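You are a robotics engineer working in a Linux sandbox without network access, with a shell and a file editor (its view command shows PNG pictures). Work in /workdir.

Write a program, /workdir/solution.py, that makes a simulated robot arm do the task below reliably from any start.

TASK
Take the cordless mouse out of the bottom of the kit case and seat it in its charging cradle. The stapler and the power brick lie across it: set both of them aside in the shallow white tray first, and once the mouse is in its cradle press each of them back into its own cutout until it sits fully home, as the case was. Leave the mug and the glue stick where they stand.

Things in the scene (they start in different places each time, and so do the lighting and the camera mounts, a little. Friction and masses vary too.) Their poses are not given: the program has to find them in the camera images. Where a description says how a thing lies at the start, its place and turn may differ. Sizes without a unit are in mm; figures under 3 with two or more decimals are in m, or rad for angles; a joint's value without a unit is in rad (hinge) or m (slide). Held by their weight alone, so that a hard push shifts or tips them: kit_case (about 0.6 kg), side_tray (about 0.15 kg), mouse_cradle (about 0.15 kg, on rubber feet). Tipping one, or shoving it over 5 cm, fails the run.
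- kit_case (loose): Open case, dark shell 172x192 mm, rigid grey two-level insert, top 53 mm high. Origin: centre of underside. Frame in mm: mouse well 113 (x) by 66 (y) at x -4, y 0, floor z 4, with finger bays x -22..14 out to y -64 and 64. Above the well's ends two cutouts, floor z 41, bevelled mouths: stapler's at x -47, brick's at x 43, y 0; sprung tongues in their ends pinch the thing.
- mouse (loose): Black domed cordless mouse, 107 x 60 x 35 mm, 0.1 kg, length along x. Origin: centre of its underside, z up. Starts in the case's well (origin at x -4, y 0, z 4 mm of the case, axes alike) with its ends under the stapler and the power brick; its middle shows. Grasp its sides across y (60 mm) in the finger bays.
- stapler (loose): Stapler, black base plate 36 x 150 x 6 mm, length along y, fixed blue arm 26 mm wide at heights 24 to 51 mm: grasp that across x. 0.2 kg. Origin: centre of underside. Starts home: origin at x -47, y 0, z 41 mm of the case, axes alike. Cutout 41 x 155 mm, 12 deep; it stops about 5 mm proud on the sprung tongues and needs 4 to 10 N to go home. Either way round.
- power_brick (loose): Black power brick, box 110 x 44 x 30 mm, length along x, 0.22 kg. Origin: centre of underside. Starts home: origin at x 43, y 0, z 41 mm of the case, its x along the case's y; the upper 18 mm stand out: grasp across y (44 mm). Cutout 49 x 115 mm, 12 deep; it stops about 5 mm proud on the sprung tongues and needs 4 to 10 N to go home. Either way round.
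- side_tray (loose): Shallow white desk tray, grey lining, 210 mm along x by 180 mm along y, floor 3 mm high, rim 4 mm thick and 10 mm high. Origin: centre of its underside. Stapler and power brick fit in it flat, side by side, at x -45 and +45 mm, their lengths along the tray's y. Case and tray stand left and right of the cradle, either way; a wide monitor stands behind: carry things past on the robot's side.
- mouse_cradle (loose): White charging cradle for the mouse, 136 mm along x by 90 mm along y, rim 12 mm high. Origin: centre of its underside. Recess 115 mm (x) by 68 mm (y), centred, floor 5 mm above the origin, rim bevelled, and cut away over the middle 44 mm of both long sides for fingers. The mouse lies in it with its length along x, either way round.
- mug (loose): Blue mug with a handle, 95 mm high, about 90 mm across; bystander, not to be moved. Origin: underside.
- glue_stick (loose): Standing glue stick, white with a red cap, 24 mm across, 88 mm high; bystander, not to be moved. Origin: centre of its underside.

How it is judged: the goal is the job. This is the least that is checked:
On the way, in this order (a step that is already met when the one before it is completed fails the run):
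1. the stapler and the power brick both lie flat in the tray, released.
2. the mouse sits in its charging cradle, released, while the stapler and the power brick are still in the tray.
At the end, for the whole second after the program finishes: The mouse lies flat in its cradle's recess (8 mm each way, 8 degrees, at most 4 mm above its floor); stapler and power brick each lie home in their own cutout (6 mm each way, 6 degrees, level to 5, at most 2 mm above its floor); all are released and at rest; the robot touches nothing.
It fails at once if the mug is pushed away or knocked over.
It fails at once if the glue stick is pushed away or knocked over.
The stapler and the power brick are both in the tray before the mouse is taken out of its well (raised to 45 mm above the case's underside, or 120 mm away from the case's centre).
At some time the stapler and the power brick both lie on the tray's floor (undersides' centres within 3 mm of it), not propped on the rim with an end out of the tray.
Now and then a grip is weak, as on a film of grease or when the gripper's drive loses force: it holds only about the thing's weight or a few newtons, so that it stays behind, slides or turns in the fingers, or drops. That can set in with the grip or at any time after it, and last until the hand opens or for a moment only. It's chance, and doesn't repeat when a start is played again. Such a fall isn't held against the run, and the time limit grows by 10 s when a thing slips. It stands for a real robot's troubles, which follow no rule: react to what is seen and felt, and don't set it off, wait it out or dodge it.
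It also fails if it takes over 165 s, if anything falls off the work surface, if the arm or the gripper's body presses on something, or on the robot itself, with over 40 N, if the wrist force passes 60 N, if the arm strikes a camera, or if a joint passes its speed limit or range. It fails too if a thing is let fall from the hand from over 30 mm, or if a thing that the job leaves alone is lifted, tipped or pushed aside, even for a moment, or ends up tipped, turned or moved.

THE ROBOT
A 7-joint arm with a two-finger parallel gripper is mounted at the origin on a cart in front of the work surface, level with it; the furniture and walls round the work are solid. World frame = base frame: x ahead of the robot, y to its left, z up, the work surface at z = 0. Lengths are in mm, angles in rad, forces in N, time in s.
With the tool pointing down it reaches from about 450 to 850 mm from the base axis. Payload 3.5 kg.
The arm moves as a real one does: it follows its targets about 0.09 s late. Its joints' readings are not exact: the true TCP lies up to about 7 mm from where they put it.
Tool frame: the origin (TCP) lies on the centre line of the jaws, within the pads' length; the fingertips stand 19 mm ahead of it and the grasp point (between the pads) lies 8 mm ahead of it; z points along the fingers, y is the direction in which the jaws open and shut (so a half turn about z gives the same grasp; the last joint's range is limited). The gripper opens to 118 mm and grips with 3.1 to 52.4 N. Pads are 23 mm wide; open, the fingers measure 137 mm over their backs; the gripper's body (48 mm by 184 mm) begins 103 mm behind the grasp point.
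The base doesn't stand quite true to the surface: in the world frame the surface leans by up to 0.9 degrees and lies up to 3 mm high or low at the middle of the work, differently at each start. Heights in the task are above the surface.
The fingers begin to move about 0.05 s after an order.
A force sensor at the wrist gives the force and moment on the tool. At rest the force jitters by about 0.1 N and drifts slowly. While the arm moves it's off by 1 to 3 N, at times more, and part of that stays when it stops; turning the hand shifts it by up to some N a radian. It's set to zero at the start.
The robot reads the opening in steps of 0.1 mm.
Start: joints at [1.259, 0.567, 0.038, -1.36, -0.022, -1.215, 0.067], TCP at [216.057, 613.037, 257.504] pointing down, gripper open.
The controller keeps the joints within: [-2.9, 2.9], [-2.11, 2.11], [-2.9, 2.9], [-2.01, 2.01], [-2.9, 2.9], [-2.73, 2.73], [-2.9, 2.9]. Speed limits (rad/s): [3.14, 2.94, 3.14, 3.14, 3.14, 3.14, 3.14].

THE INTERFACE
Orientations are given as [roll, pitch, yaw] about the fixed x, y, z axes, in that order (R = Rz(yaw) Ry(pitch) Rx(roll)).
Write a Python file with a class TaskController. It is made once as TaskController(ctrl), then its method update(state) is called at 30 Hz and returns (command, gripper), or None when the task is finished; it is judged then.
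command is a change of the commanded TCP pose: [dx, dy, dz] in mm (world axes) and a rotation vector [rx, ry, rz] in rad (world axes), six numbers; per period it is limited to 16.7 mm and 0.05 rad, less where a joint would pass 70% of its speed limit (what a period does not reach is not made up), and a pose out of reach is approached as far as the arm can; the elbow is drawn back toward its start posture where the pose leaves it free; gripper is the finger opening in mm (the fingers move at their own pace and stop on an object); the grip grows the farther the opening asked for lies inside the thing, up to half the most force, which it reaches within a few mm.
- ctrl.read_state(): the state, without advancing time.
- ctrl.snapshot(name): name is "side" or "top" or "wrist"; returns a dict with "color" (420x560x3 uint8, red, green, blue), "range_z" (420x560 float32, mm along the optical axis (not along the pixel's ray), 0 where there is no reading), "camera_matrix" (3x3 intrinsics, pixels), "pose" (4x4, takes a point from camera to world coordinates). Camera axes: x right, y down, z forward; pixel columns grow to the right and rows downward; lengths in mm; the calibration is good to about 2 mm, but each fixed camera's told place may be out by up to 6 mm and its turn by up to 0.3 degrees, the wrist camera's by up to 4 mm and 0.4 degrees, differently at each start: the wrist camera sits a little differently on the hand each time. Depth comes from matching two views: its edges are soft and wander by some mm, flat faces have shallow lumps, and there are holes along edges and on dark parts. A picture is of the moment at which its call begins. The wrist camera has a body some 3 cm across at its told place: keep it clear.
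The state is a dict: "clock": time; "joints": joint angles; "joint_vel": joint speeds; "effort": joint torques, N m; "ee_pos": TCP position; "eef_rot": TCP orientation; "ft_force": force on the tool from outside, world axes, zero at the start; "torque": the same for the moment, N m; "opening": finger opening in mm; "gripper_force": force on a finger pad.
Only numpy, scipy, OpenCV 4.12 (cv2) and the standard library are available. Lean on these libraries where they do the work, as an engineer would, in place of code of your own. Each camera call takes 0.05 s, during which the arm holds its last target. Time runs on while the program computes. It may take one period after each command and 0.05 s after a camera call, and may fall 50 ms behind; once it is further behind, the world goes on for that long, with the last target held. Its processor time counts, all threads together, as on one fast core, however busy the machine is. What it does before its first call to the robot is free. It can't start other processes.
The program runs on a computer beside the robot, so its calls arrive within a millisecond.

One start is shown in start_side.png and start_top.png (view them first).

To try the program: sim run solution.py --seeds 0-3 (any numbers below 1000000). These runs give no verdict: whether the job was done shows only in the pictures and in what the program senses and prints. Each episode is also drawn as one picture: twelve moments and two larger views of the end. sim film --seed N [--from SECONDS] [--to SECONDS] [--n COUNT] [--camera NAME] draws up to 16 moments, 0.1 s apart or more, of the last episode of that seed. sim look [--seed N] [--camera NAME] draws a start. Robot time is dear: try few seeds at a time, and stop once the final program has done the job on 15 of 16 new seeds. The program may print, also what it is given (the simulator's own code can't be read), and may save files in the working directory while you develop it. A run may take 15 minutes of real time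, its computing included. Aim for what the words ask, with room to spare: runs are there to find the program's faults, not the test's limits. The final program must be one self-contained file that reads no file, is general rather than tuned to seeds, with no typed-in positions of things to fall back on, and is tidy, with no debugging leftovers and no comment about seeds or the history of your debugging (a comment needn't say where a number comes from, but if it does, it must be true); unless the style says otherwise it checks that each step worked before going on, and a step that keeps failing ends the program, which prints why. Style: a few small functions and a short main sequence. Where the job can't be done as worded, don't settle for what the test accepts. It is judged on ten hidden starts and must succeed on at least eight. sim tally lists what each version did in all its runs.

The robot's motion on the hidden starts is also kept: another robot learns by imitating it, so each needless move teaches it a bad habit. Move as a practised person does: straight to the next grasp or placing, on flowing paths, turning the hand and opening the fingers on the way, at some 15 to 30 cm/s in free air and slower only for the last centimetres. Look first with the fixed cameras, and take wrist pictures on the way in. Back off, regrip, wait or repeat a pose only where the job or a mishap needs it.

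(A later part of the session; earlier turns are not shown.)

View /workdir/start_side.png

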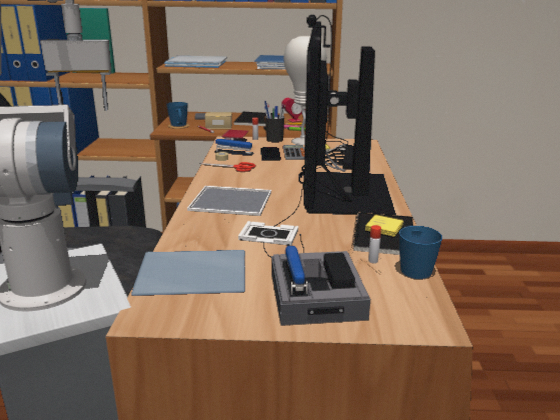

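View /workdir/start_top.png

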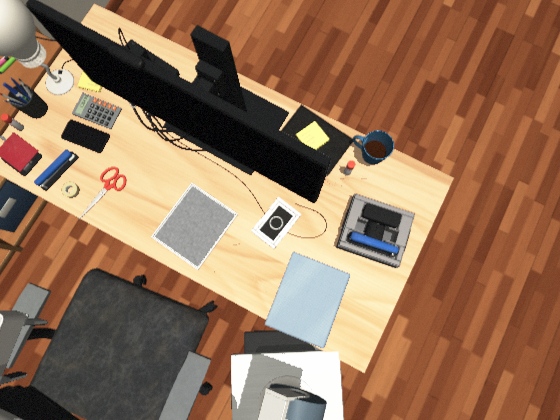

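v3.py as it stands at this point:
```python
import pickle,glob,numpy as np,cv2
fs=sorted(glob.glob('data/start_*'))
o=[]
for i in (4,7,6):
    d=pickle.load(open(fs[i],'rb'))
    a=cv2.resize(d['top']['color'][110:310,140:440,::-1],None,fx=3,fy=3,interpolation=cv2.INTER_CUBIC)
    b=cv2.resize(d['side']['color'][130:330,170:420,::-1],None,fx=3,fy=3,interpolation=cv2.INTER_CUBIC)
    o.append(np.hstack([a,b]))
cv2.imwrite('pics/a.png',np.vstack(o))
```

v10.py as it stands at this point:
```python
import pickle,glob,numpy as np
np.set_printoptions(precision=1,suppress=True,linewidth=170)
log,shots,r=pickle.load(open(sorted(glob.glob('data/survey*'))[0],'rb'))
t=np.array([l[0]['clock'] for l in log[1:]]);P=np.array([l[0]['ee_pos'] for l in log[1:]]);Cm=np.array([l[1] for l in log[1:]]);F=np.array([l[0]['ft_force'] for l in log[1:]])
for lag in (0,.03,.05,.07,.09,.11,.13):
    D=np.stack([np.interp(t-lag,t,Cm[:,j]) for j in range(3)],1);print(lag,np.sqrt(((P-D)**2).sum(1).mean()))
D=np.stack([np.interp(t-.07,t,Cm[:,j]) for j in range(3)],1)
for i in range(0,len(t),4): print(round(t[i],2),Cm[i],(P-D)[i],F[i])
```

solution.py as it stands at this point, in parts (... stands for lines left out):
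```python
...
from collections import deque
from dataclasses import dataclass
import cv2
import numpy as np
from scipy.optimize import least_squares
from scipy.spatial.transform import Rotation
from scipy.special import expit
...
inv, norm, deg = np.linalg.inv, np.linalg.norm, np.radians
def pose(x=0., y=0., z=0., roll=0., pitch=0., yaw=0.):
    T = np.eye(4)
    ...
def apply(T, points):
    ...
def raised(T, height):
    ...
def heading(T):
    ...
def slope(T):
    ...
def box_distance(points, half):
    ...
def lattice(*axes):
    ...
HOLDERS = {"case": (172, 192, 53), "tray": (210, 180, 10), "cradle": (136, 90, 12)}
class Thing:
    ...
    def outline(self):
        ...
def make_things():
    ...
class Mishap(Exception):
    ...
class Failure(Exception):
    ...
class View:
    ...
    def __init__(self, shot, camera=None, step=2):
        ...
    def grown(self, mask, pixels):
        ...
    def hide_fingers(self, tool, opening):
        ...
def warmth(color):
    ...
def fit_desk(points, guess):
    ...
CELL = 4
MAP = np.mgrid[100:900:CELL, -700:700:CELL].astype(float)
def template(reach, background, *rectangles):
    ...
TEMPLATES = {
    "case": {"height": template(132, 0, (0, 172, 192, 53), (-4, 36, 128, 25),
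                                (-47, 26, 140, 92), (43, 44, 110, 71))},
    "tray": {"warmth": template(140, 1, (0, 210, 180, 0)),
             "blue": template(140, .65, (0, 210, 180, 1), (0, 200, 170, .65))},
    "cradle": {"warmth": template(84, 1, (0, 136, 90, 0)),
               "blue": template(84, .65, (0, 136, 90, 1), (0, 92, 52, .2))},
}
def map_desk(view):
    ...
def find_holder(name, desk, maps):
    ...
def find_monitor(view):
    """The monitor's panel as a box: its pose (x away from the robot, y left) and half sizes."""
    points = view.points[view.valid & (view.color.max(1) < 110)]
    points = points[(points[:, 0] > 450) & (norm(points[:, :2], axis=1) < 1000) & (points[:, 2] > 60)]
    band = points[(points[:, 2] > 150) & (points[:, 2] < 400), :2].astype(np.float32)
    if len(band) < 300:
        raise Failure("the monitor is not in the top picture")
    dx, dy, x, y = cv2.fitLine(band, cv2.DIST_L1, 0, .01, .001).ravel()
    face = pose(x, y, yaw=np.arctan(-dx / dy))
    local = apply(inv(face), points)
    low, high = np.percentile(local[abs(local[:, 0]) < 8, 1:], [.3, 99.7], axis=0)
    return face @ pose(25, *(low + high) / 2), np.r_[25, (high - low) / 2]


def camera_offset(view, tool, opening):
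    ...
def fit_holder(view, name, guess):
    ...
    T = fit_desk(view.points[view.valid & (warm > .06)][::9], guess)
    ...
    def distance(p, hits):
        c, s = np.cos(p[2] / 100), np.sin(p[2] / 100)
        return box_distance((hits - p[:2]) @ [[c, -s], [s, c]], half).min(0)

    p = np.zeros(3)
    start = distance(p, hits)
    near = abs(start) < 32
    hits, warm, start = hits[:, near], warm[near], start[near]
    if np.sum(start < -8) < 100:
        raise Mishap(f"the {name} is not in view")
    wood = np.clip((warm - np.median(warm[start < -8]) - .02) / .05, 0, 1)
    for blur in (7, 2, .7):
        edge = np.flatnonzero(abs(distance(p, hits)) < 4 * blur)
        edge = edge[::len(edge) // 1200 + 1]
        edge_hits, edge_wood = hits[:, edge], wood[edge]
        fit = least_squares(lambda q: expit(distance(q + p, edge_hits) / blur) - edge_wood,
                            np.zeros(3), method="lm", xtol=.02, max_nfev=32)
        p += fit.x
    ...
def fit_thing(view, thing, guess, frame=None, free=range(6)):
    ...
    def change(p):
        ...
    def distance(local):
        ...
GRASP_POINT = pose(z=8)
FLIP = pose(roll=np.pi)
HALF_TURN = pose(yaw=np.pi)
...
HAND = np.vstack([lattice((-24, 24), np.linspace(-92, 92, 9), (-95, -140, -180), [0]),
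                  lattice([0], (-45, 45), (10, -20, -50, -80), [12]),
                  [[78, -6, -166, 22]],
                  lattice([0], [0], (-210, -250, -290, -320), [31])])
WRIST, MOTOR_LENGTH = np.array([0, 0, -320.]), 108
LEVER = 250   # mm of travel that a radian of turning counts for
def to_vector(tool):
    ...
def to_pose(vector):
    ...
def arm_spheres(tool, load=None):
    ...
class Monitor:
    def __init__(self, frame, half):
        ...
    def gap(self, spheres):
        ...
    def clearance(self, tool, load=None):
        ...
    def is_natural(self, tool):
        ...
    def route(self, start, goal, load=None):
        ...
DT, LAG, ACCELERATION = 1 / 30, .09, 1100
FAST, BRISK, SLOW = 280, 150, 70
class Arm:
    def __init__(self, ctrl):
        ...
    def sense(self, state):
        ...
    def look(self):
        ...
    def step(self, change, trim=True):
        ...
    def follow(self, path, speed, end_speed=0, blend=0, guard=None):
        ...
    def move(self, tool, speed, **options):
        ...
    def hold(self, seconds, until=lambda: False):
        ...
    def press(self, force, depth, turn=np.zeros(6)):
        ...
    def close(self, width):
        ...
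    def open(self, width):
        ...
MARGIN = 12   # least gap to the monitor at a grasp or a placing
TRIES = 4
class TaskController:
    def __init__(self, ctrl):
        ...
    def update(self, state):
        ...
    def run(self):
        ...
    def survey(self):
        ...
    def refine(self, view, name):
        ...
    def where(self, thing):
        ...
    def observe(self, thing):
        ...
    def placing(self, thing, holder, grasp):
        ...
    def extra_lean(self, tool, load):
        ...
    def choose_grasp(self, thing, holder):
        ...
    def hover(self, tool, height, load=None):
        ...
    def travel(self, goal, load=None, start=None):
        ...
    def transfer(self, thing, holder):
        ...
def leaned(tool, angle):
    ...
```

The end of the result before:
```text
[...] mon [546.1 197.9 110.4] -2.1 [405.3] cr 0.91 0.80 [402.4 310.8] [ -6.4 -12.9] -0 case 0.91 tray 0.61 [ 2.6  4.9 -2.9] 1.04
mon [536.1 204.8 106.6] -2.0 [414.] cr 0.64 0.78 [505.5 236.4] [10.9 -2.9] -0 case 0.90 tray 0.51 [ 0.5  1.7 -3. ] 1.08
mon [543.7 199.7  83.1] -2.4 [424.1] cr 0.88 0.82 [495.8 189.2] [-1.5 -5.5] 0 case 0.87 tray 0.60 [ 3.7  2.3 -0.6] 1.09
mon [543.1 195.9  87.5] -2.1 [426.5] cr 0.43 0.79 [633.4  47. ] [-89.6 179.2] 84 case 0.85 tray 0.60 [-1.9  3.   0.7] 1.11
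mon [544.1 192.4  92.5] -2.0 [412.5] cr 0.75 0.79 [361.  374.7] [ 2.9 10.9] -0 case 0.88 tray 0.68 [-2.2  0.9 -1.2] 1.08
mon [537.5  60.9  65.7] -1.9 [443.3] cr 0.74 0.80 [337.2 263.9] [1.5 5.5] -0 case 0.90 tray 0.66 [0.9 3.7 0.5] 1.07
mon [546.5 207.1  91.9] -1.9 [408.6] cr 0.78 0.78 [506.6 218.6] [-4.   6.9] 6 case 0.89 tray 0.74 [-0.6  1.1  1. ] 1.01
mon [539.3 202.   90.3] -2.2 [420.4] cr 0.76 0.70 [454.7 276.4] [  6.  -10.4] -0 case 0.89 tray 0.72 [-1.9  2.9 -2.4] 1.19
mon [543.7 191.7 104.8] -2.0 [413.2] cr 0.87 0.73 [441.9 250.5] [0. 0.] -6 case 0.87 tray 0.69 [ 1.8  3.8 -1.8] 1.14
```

```bash
cd /workdir; python3 - <<'E'
s=open('solution.py').read()
s=s.replace('''    low, high = np.percentile(local[abs(local[:, 0]) < 8, 1:], [.3, 99.7], axis=0)
    return face @ pose(25, *(low + high) / 2), np.r_[25, (high - low) / 2]''','''    local = local[abs(local[:, 0]) < 6]
    low, high = np.transpose([np.percentile(local[local[:, 2] > 150, 1], [.5, 99.5]),
                              np.percentile(local[:, 2], [2, 99.5])])
    return face @ pose(25, *(low + high) / 2), np.r_[25, (high - low) / 2 + [5, 15]]''')
open('solution.py','w').write(s)
E
cat > t2.py <<'E'
import pickle,glob,time,numpy as np
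from solution import *
np.set_printoptions(precision=1,suppress=True,linewidth=200)
D=pose(yaw=deg(30));o=[]
for f in sorted(glob.glob('data/start_*')):
    d=pickle.load(open(f,'rb'));M,h=find_monitor(View(d['top'],step=1));o.append(apply(D@M,-h))
o=np.array(o);print(o.mean(0),o.std(0),o.min(0),o.max(0),o[7])
log,shots,r=pickle.load(open(sorted(glob.glob('data/survey*'))[0],'rb'))
st=shots[0]['st'];tool=pose(*st['ee_pos'],*st['eef_rot']);off=camera_offset(View(shots[0]['wrist'],step=1),tool,118);tm=inv(tool)@shots[0]['wrist']['pose'];m=pose(*-off)@tm
top=View(shots[0]['top'],step=1);mt=map_desk(top);H={n:find_holder(n,*mt)[1] for n in HOLDERS}
def show(T): return np.r_[(D@T)[:3,3],np.degrees(Rotation.from_matrix((D@T)[:3,:3]).as_euler('xyz'))]
for n in H: print(n,show(H[n]))
things=make_things()
for sh in shots[1:]:
    t=time.process_time();tool=sh['wrist']['pose']@inv(tm);v=View(sh['wrist'],tool@m);v.hide_fingers(tool,sh['st']['opening']);t1=time.process_time()
    n=sh['name'].rstrip('b0123456789');T=fit_holder(v,n,H[n]);t2=time.process_time();print(sh['name'],show(T),'%.3f %.3f'%(t1-t,t2-t1))
    if n=='case':
        for th in things:
            t=time.process_time();X=fit_thing(v,th,T@th.local);print('    ',th.name,None if X is None else show(inv(D)@inv(T@th.local)@X),'%.3f'%(time.process_time()-t))
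        L=apply(inv(T),v.points[v.valid]);print('     top',np.median(L[(abs(L[:,0])<80)&(abs(L[:,1])<90)&(abs(L[:,2]-53)<3),2]))
    if sh['name']=='cradle130':
        v=View(sh['wrist'],tool@m,1);P=apply(D,v.points);k=v.valid&(v.color.max(1)<40)&(P[:,2]>105)&(P[:,0]>500)&(P[:,0]<600);u=np.median(P[k,0]);print('face',u,np.median(P[k,1]))
        R=v.rays@D[:3,:3].T;e=apply(D,v.camera[:3,3]);Q=e+R*((u-e[0])/R[:,:1]);k=(v.color.max(1)<40)&(np.arange(len(P))//560<50)
        print(np.percentile(Q[k],[.2,1,50],axis=0))
E
python3 t2.py
```

```text
[542.2 195.  114.1] [4.1 4.5 7.4] [532.8 186.6  99.4] [550.4 204.3 127.3] [545.2 189.7 116.1]
case [427.7 427.1   0.1   1.   -0.3  -6. ]
tray [643.    6.3  -5.3   0.9  -0.5   6. ]
cradle [528.9 203.8  -2.9   1.   -0.3  -6. ]
Traceback (most recent call last):
  File "/workdir/t2.py", line 16, in <module>
    n=sh['name'].rstrip('b0123456789');T=fit_holder(v,n,H[n]);t2=time.process_time();print(sh['name'],show(T),'%.3f %.3f'%(t1-t,t2-t1))
                                         ~~~~~~~~~~^^^^^^^^^^
  File "/workdir/solution.py", line 266, in fit_holder
    raise Mishap(f"the {name} is not where it was expected")
solution.Mishap: the case is not where it was expected
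```

```bash
cd /workdir; sed -i 's/^        p += fit.x$/        p += fit.x; print(blur,len(edge),p,fit.nfev,np.mean(abs(fit.fun)))/' solution.py; python3 t2.py 2>&1 | head -30
```

```text
[542.2 195.  114.1] [4.1 4.5 7.4] [532.8 186.6  99.4] [550.4 204.3 127.3] [545.2 189.7 116.1]
case [427.7 427.1   0.1   1.   -0.3  -6. ]
tray [643.    6.3  -5.3   0.9  -0.5   6. ]
cradle [528.9 203.8  -2.9   1.   -0.3  -6. ]
7 1112 [ 1.1 -2.3 -6.2] 9 0.20718742513906926
2 938 [ 0.7 -2.5 -5.5] 6 0.19566376406488312
0.7 658 [ 1.1 -2.2 -5.4] 12 0.36864841113248087
Traceback (most recent call last):
  File "/workdir/t2.py", line 16, in <module>
    n=sh['name'].rstrip('b0123456789');T=fit_holder(v,n,H[n]);t2=time.process_time();print(sh['name'],show(T),'%.3f %.3f'%(t1-t,t2-t1))
                                         ~~~~~~~~~~^^^^^^^^^^
  File "/workdir/solution.py", line 266, in fit_holder
    raise Mishap(f"the {name} is not where it was expected")
solution.Mishap: the case is not where it was expected
```

```bash
cd /workdir; python3 - <<'E'
s=open('solution.py').read()
s=s.replace("[[c, -s], [s, c]], half).min(0)\n\n    p = np.zeros(3)","[[c, -s], [s, c]], half).min(0) - p[3]\n\n    p = np.zeros(4)   # x, y, turn, and how much too large the silhouette looks")
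s=s.replace('np.zeros(3), method="lm", xtol=.02, max_nfev=32','np.zeros(4), method="lm", xtol=.02, max_nfev=32')
open('solution.py','w').write(s)
s=open('t2.py').read()
s=s.replace("    if n=='case':\n","""    ims.append(overlay(v,T,HOLDERS[n]))
    if n=='case':\n""").replace("things=make_things()","""things=make_things();ims=[]
def overlay(v,T,sz):
    im=cv2.resize(v.shot['color'][...,::-1],None,fx=2,fy=2,interpolation=cv2.INTER_NEAREST)
    for z in (0,sz[2]):
        c=np.array([[1,1],[1,-1],[-1,-1],[-1,1]])*sz[:2]/2
        u=apply(inv(v.camera)@T,np.c_[c,[z]*4])@v.shot['camera_matrix'].T;u=u[:,:2]/u[:,2:]*2+.5
        cv2.polylines(im,[np.int32(u*16)],True,(0,255,0) if z else (255,0,0),1,cv2.LINE_AA,4)
    return im""")
s+="cv2.imwrite('pics/a.png',np.vstack([np.hstack([ims[0],ims[2]]),np.hstack([ims[5],ims[7]])]))\n"
open('t2.py','w').write(s)
E
python3 t2.py 2>&1
```

View /workdir/pics/a.png

```text
[542.2 195.  114.1] [4.1 4.5 7.4] [532.8 186.6  99.4] [550.4 204.3 127.3] [545.2 189.7 116.1]
case [427.7 427.1   0.1   1.   -0.3  -6. ]
tray [643.    6.3  -5.3   0.9  -0.5   6. ]
cradle [528.9 203.8  -2.9   1.   -0.3  -6. ]
7 1112 [ 0.5 -1.4 -6.4 -2.3] 9 0.19960253994943605
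2 907 [ 0.5 -1.9 -6.3 -1.9] 10 0.17868537932938572
0.7 639 [ 0.4 -2.2 -6.4 -2. ] 7 0.2163994389580267
case220 [427.8 424.7   7.5   0.8  -0.3  -9.7] 0.006 0.145
     stapler [-5.7 -2.4 -0.7 -2.8  0.1 -0.5] 0.066
     power brick [-3.1 -1.7  0.1 -0.1 -0.   0.5] 0.041
     mouse [-9.1 -1.7 -0.  -0.7  2.7 -1.5] 0.063
     top 52.922424071709784
7 1198 [-0.1 -0.9 -7.9 -2.5] 10 0.21951075735116388
2 1052 [-0.  -1.1 -6.4 -2.3] 7 0.17961632382366235
0.7 932 [ 0.  -1.5 -6.1 -2.3] 6 0.21589669125238425
case160 [427.5 425.5   7.4   0.8  -0.3  -9.5] 0.008 0.151
     stapler [-5.9 -3.4 -0.6 -4.5  0.2 -0.6] 0.102
     power brick [-3.3 -1.4  0.1  0.2 -0.  -0.1] 0.029
     mouse [-10.8  -2.1   0.1  -0.8   2.4   0.6] 0.058
     top 52.994409510331764
7 1167 [-0.  -0.8 -7.2 -2.4] 8 0.19415349998832301
2 1039 [-0.5 -0.7 -6.2 -2.3] 9 0.18694162725307686
0.7 871 [-0.5 -1.  -6.3 -2.4] 7 0.2210882756879263
case118 [427.  425.9   7.4   0.8  -0.3  -9.6] 0.007 0.163
     stapler [-5.9 -2.9 -0.6 -3.6  0.2 -0.9] 0.075
     power brick [-3.1 -1.9  0.  -0.   0.  -0.3] 0.035
     mouse [-9.5 -1.8 -0.  -1.4  2.5 -0.8] 0.074
     top 52.938578830739594
7 1153 [-0.1 -1.1 -7.8 -2.2] 10 0.22175975422122837
2 1056 [-0.  -1.1 -6.2 -2.3] 8 0.17777314675230002
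0.7 945 [-0.1 -1.4 -6.3 -2.3] 7 0.2175579955948726
case160b [427.4 425.5   7.4   0.8  -0.3  -9.6] 0.009 0.152
     stapler [-6.2 -4.1 -0.5 -5.6  0.1 -0.7] 0.058
     power brick [-2.8 -1.   0.1  0.3  0.  -1.3] 0.033
     mouse [-10.2  -2.   -0.1  -1.2   2.1  -0.2] 0.056
     top 52.970848845082614
7 1142 [ 4.4 -6.1 -2.5  0.7] 11 0.17245776089984274
2 1104 [ 2.1 -5.3 -4.5 -0.2] 8 0.18701685369042145
0.7 830 [ 2.  -5.4 -4.4 -0.2] 11 0.20841212807733123
cradle160 [530.3 198.1   4.1   0.7  -0.3  -8.5] 0.009 0.137
7 1145 [-1.4 -3.4 -3.7 -0.2] 13 0.18445119053289122
2 888 [-1.5 -3.7 -4.6 -0.3] 11 0.17912078224830355
0.7 934 [-1.4 -3.5 -4.4 -0.3] 7 0.18823097488269674
cradle130 [527.1 200.4   1.4   1.    0.3  -8.5] 0.014 0.138
face 546.3243638907481 276.57513355517636
[[546.3 193.  106.2]
 [546.3 194.9 109.3]
 [546.3 275.1 129.9]]
7 1112 [-5.2 -2.4  2.2 -4.6] 7 0.11969576752981645
2 966 [-5.3 -2.5  1.9 -3.4] 7 0.14234042212708362
0.7 679 [-5.2 -2.5  1.7 -1.8] 15 0.3417930961561079
Traceback (most recent call last):
  File "/workdir/t2.py", line 23, in <module>
    n=sh['name'].rstrip('b0123456789');T=fit_holder(v,n,H[n]);t2=time.process_time();print(sh['name'],show(T),'%.3f %.3f'%(t1-t,t2-t1))
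                                         ~~~~~~~~~~^^^^^^^^^^
  File "/workdir/solution.py", line 266, in fit_holder
    raise Mishap(f"the {name} is not where it was expected")
solution.Mishap: the tray is not where it was expected
```

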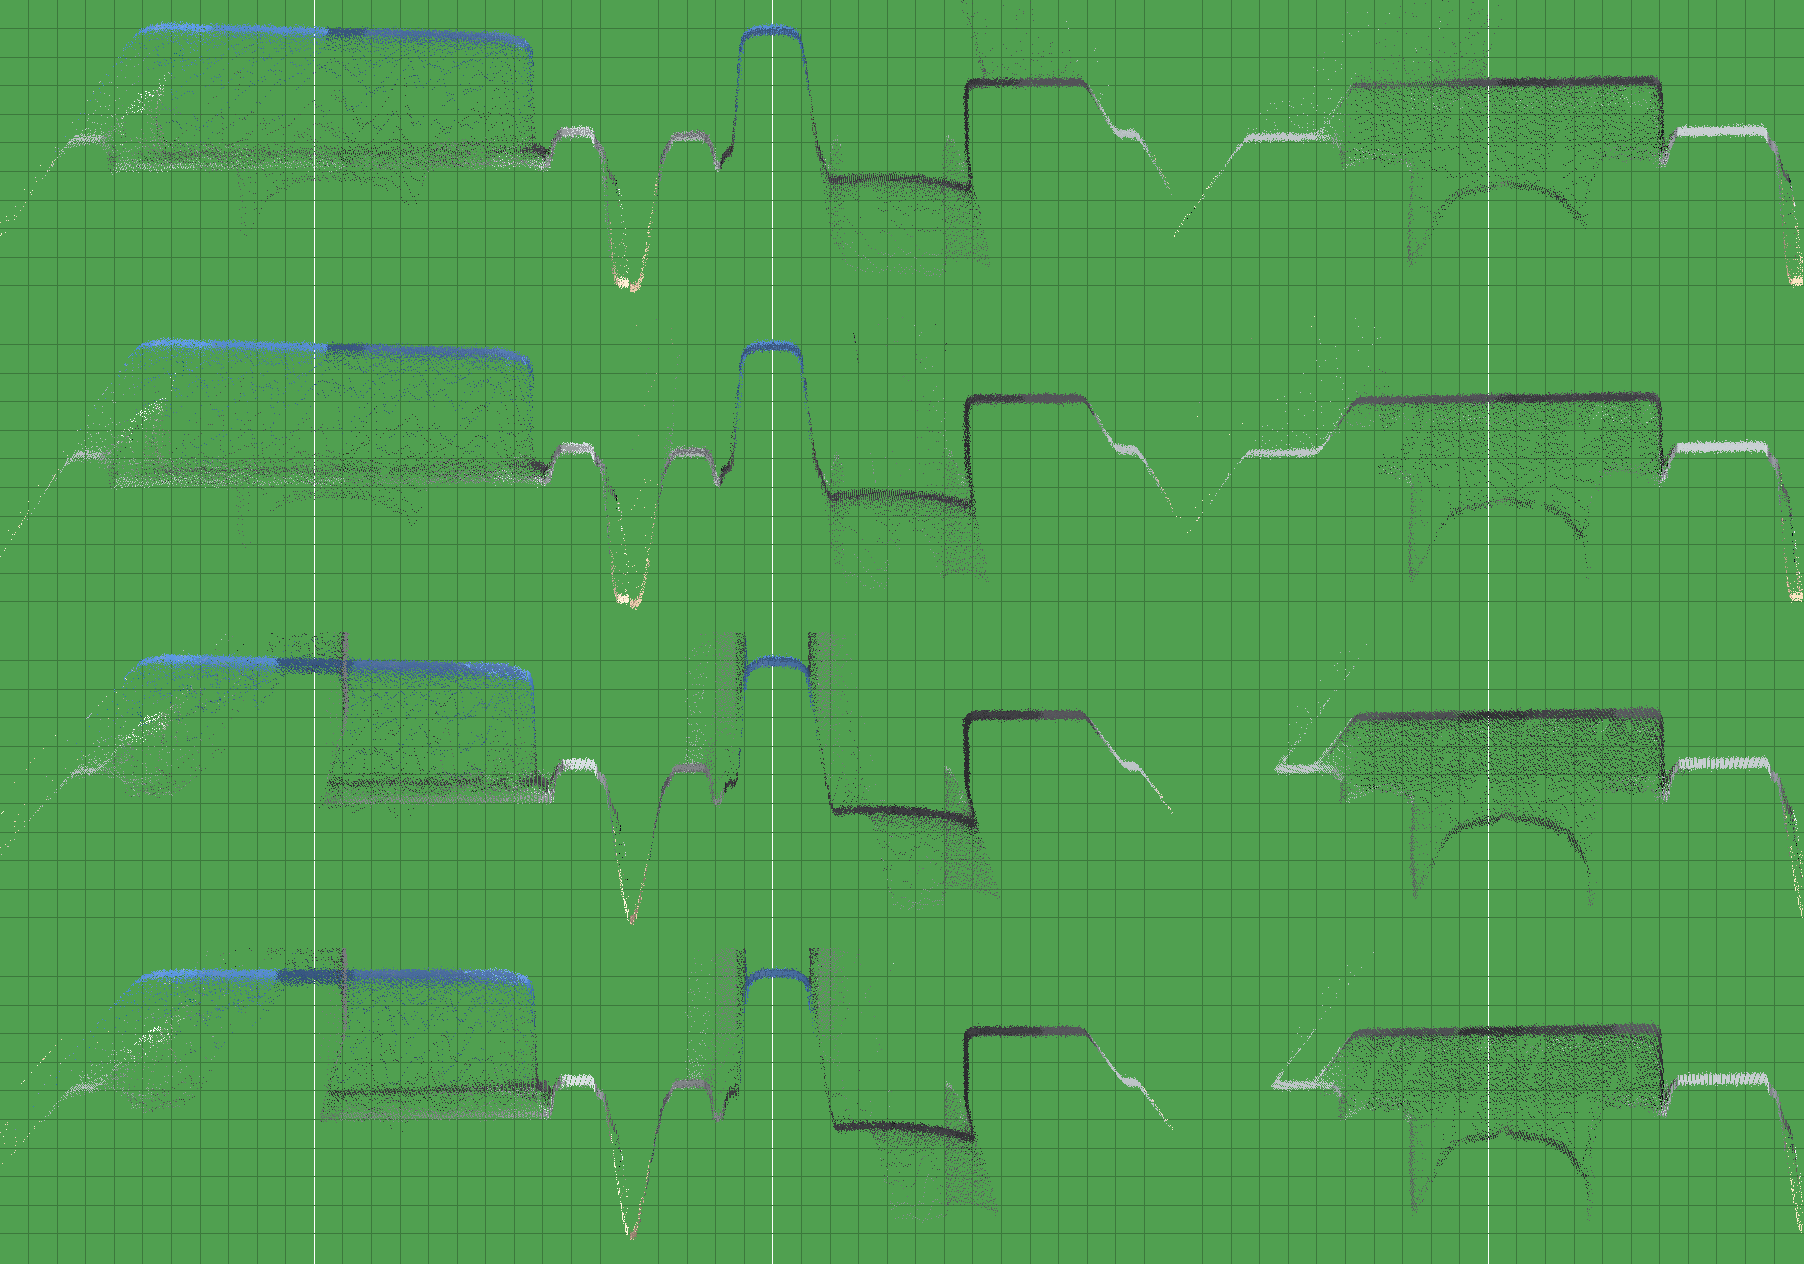

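```bash
cd /workdir; sed -i 's/> .33:/> .53:/' solution.py; python3 - <<'E'
s=open('t2.py').read()
s=s.replace("    for z in (0,sz[2]):","    im0=im.copy();im[:,:]=np.where((np.arange(1120)>0)[None,:,None],(np.clip((warmth(im[...,::-1].astype('f4'))+.1)*700,0,255))[...,None]*.7+im*.3,im)\n    for z in (0,sz[2]):")
open('t2.py','w').write(s)
E
python3 t2.py 2>&1 | tail -8
```

View /workdir/pics/a.png

```text
7 1112 [-5.2 -2.4  2.2 -4.6] 7 0.11969576752981645
2 966 [-5.3 -2.5  1.9 -3.4] 7 0.14234042212708362
0.7 679 [-5.2 -2.5  1.7 -1.8] 15 0.3417930961561079
tray160 [638.    3.2   1.5   0.5  -0.5   7. ] 0.017 0.249
7 1200 [-4.6 -1.5  2.1 -5.1] 8 0.13169222031575537
2 1050 [-5.  -1.5  2.  -4.3] 8 0.15438085581704097
0.7 879 [-5.3 -1.1  1.8 -3.1] 20 0.3405818594684827
tray80 [637.8   4.6   1.6   0.5  -0.5   7. ] 0.006 0.166
```

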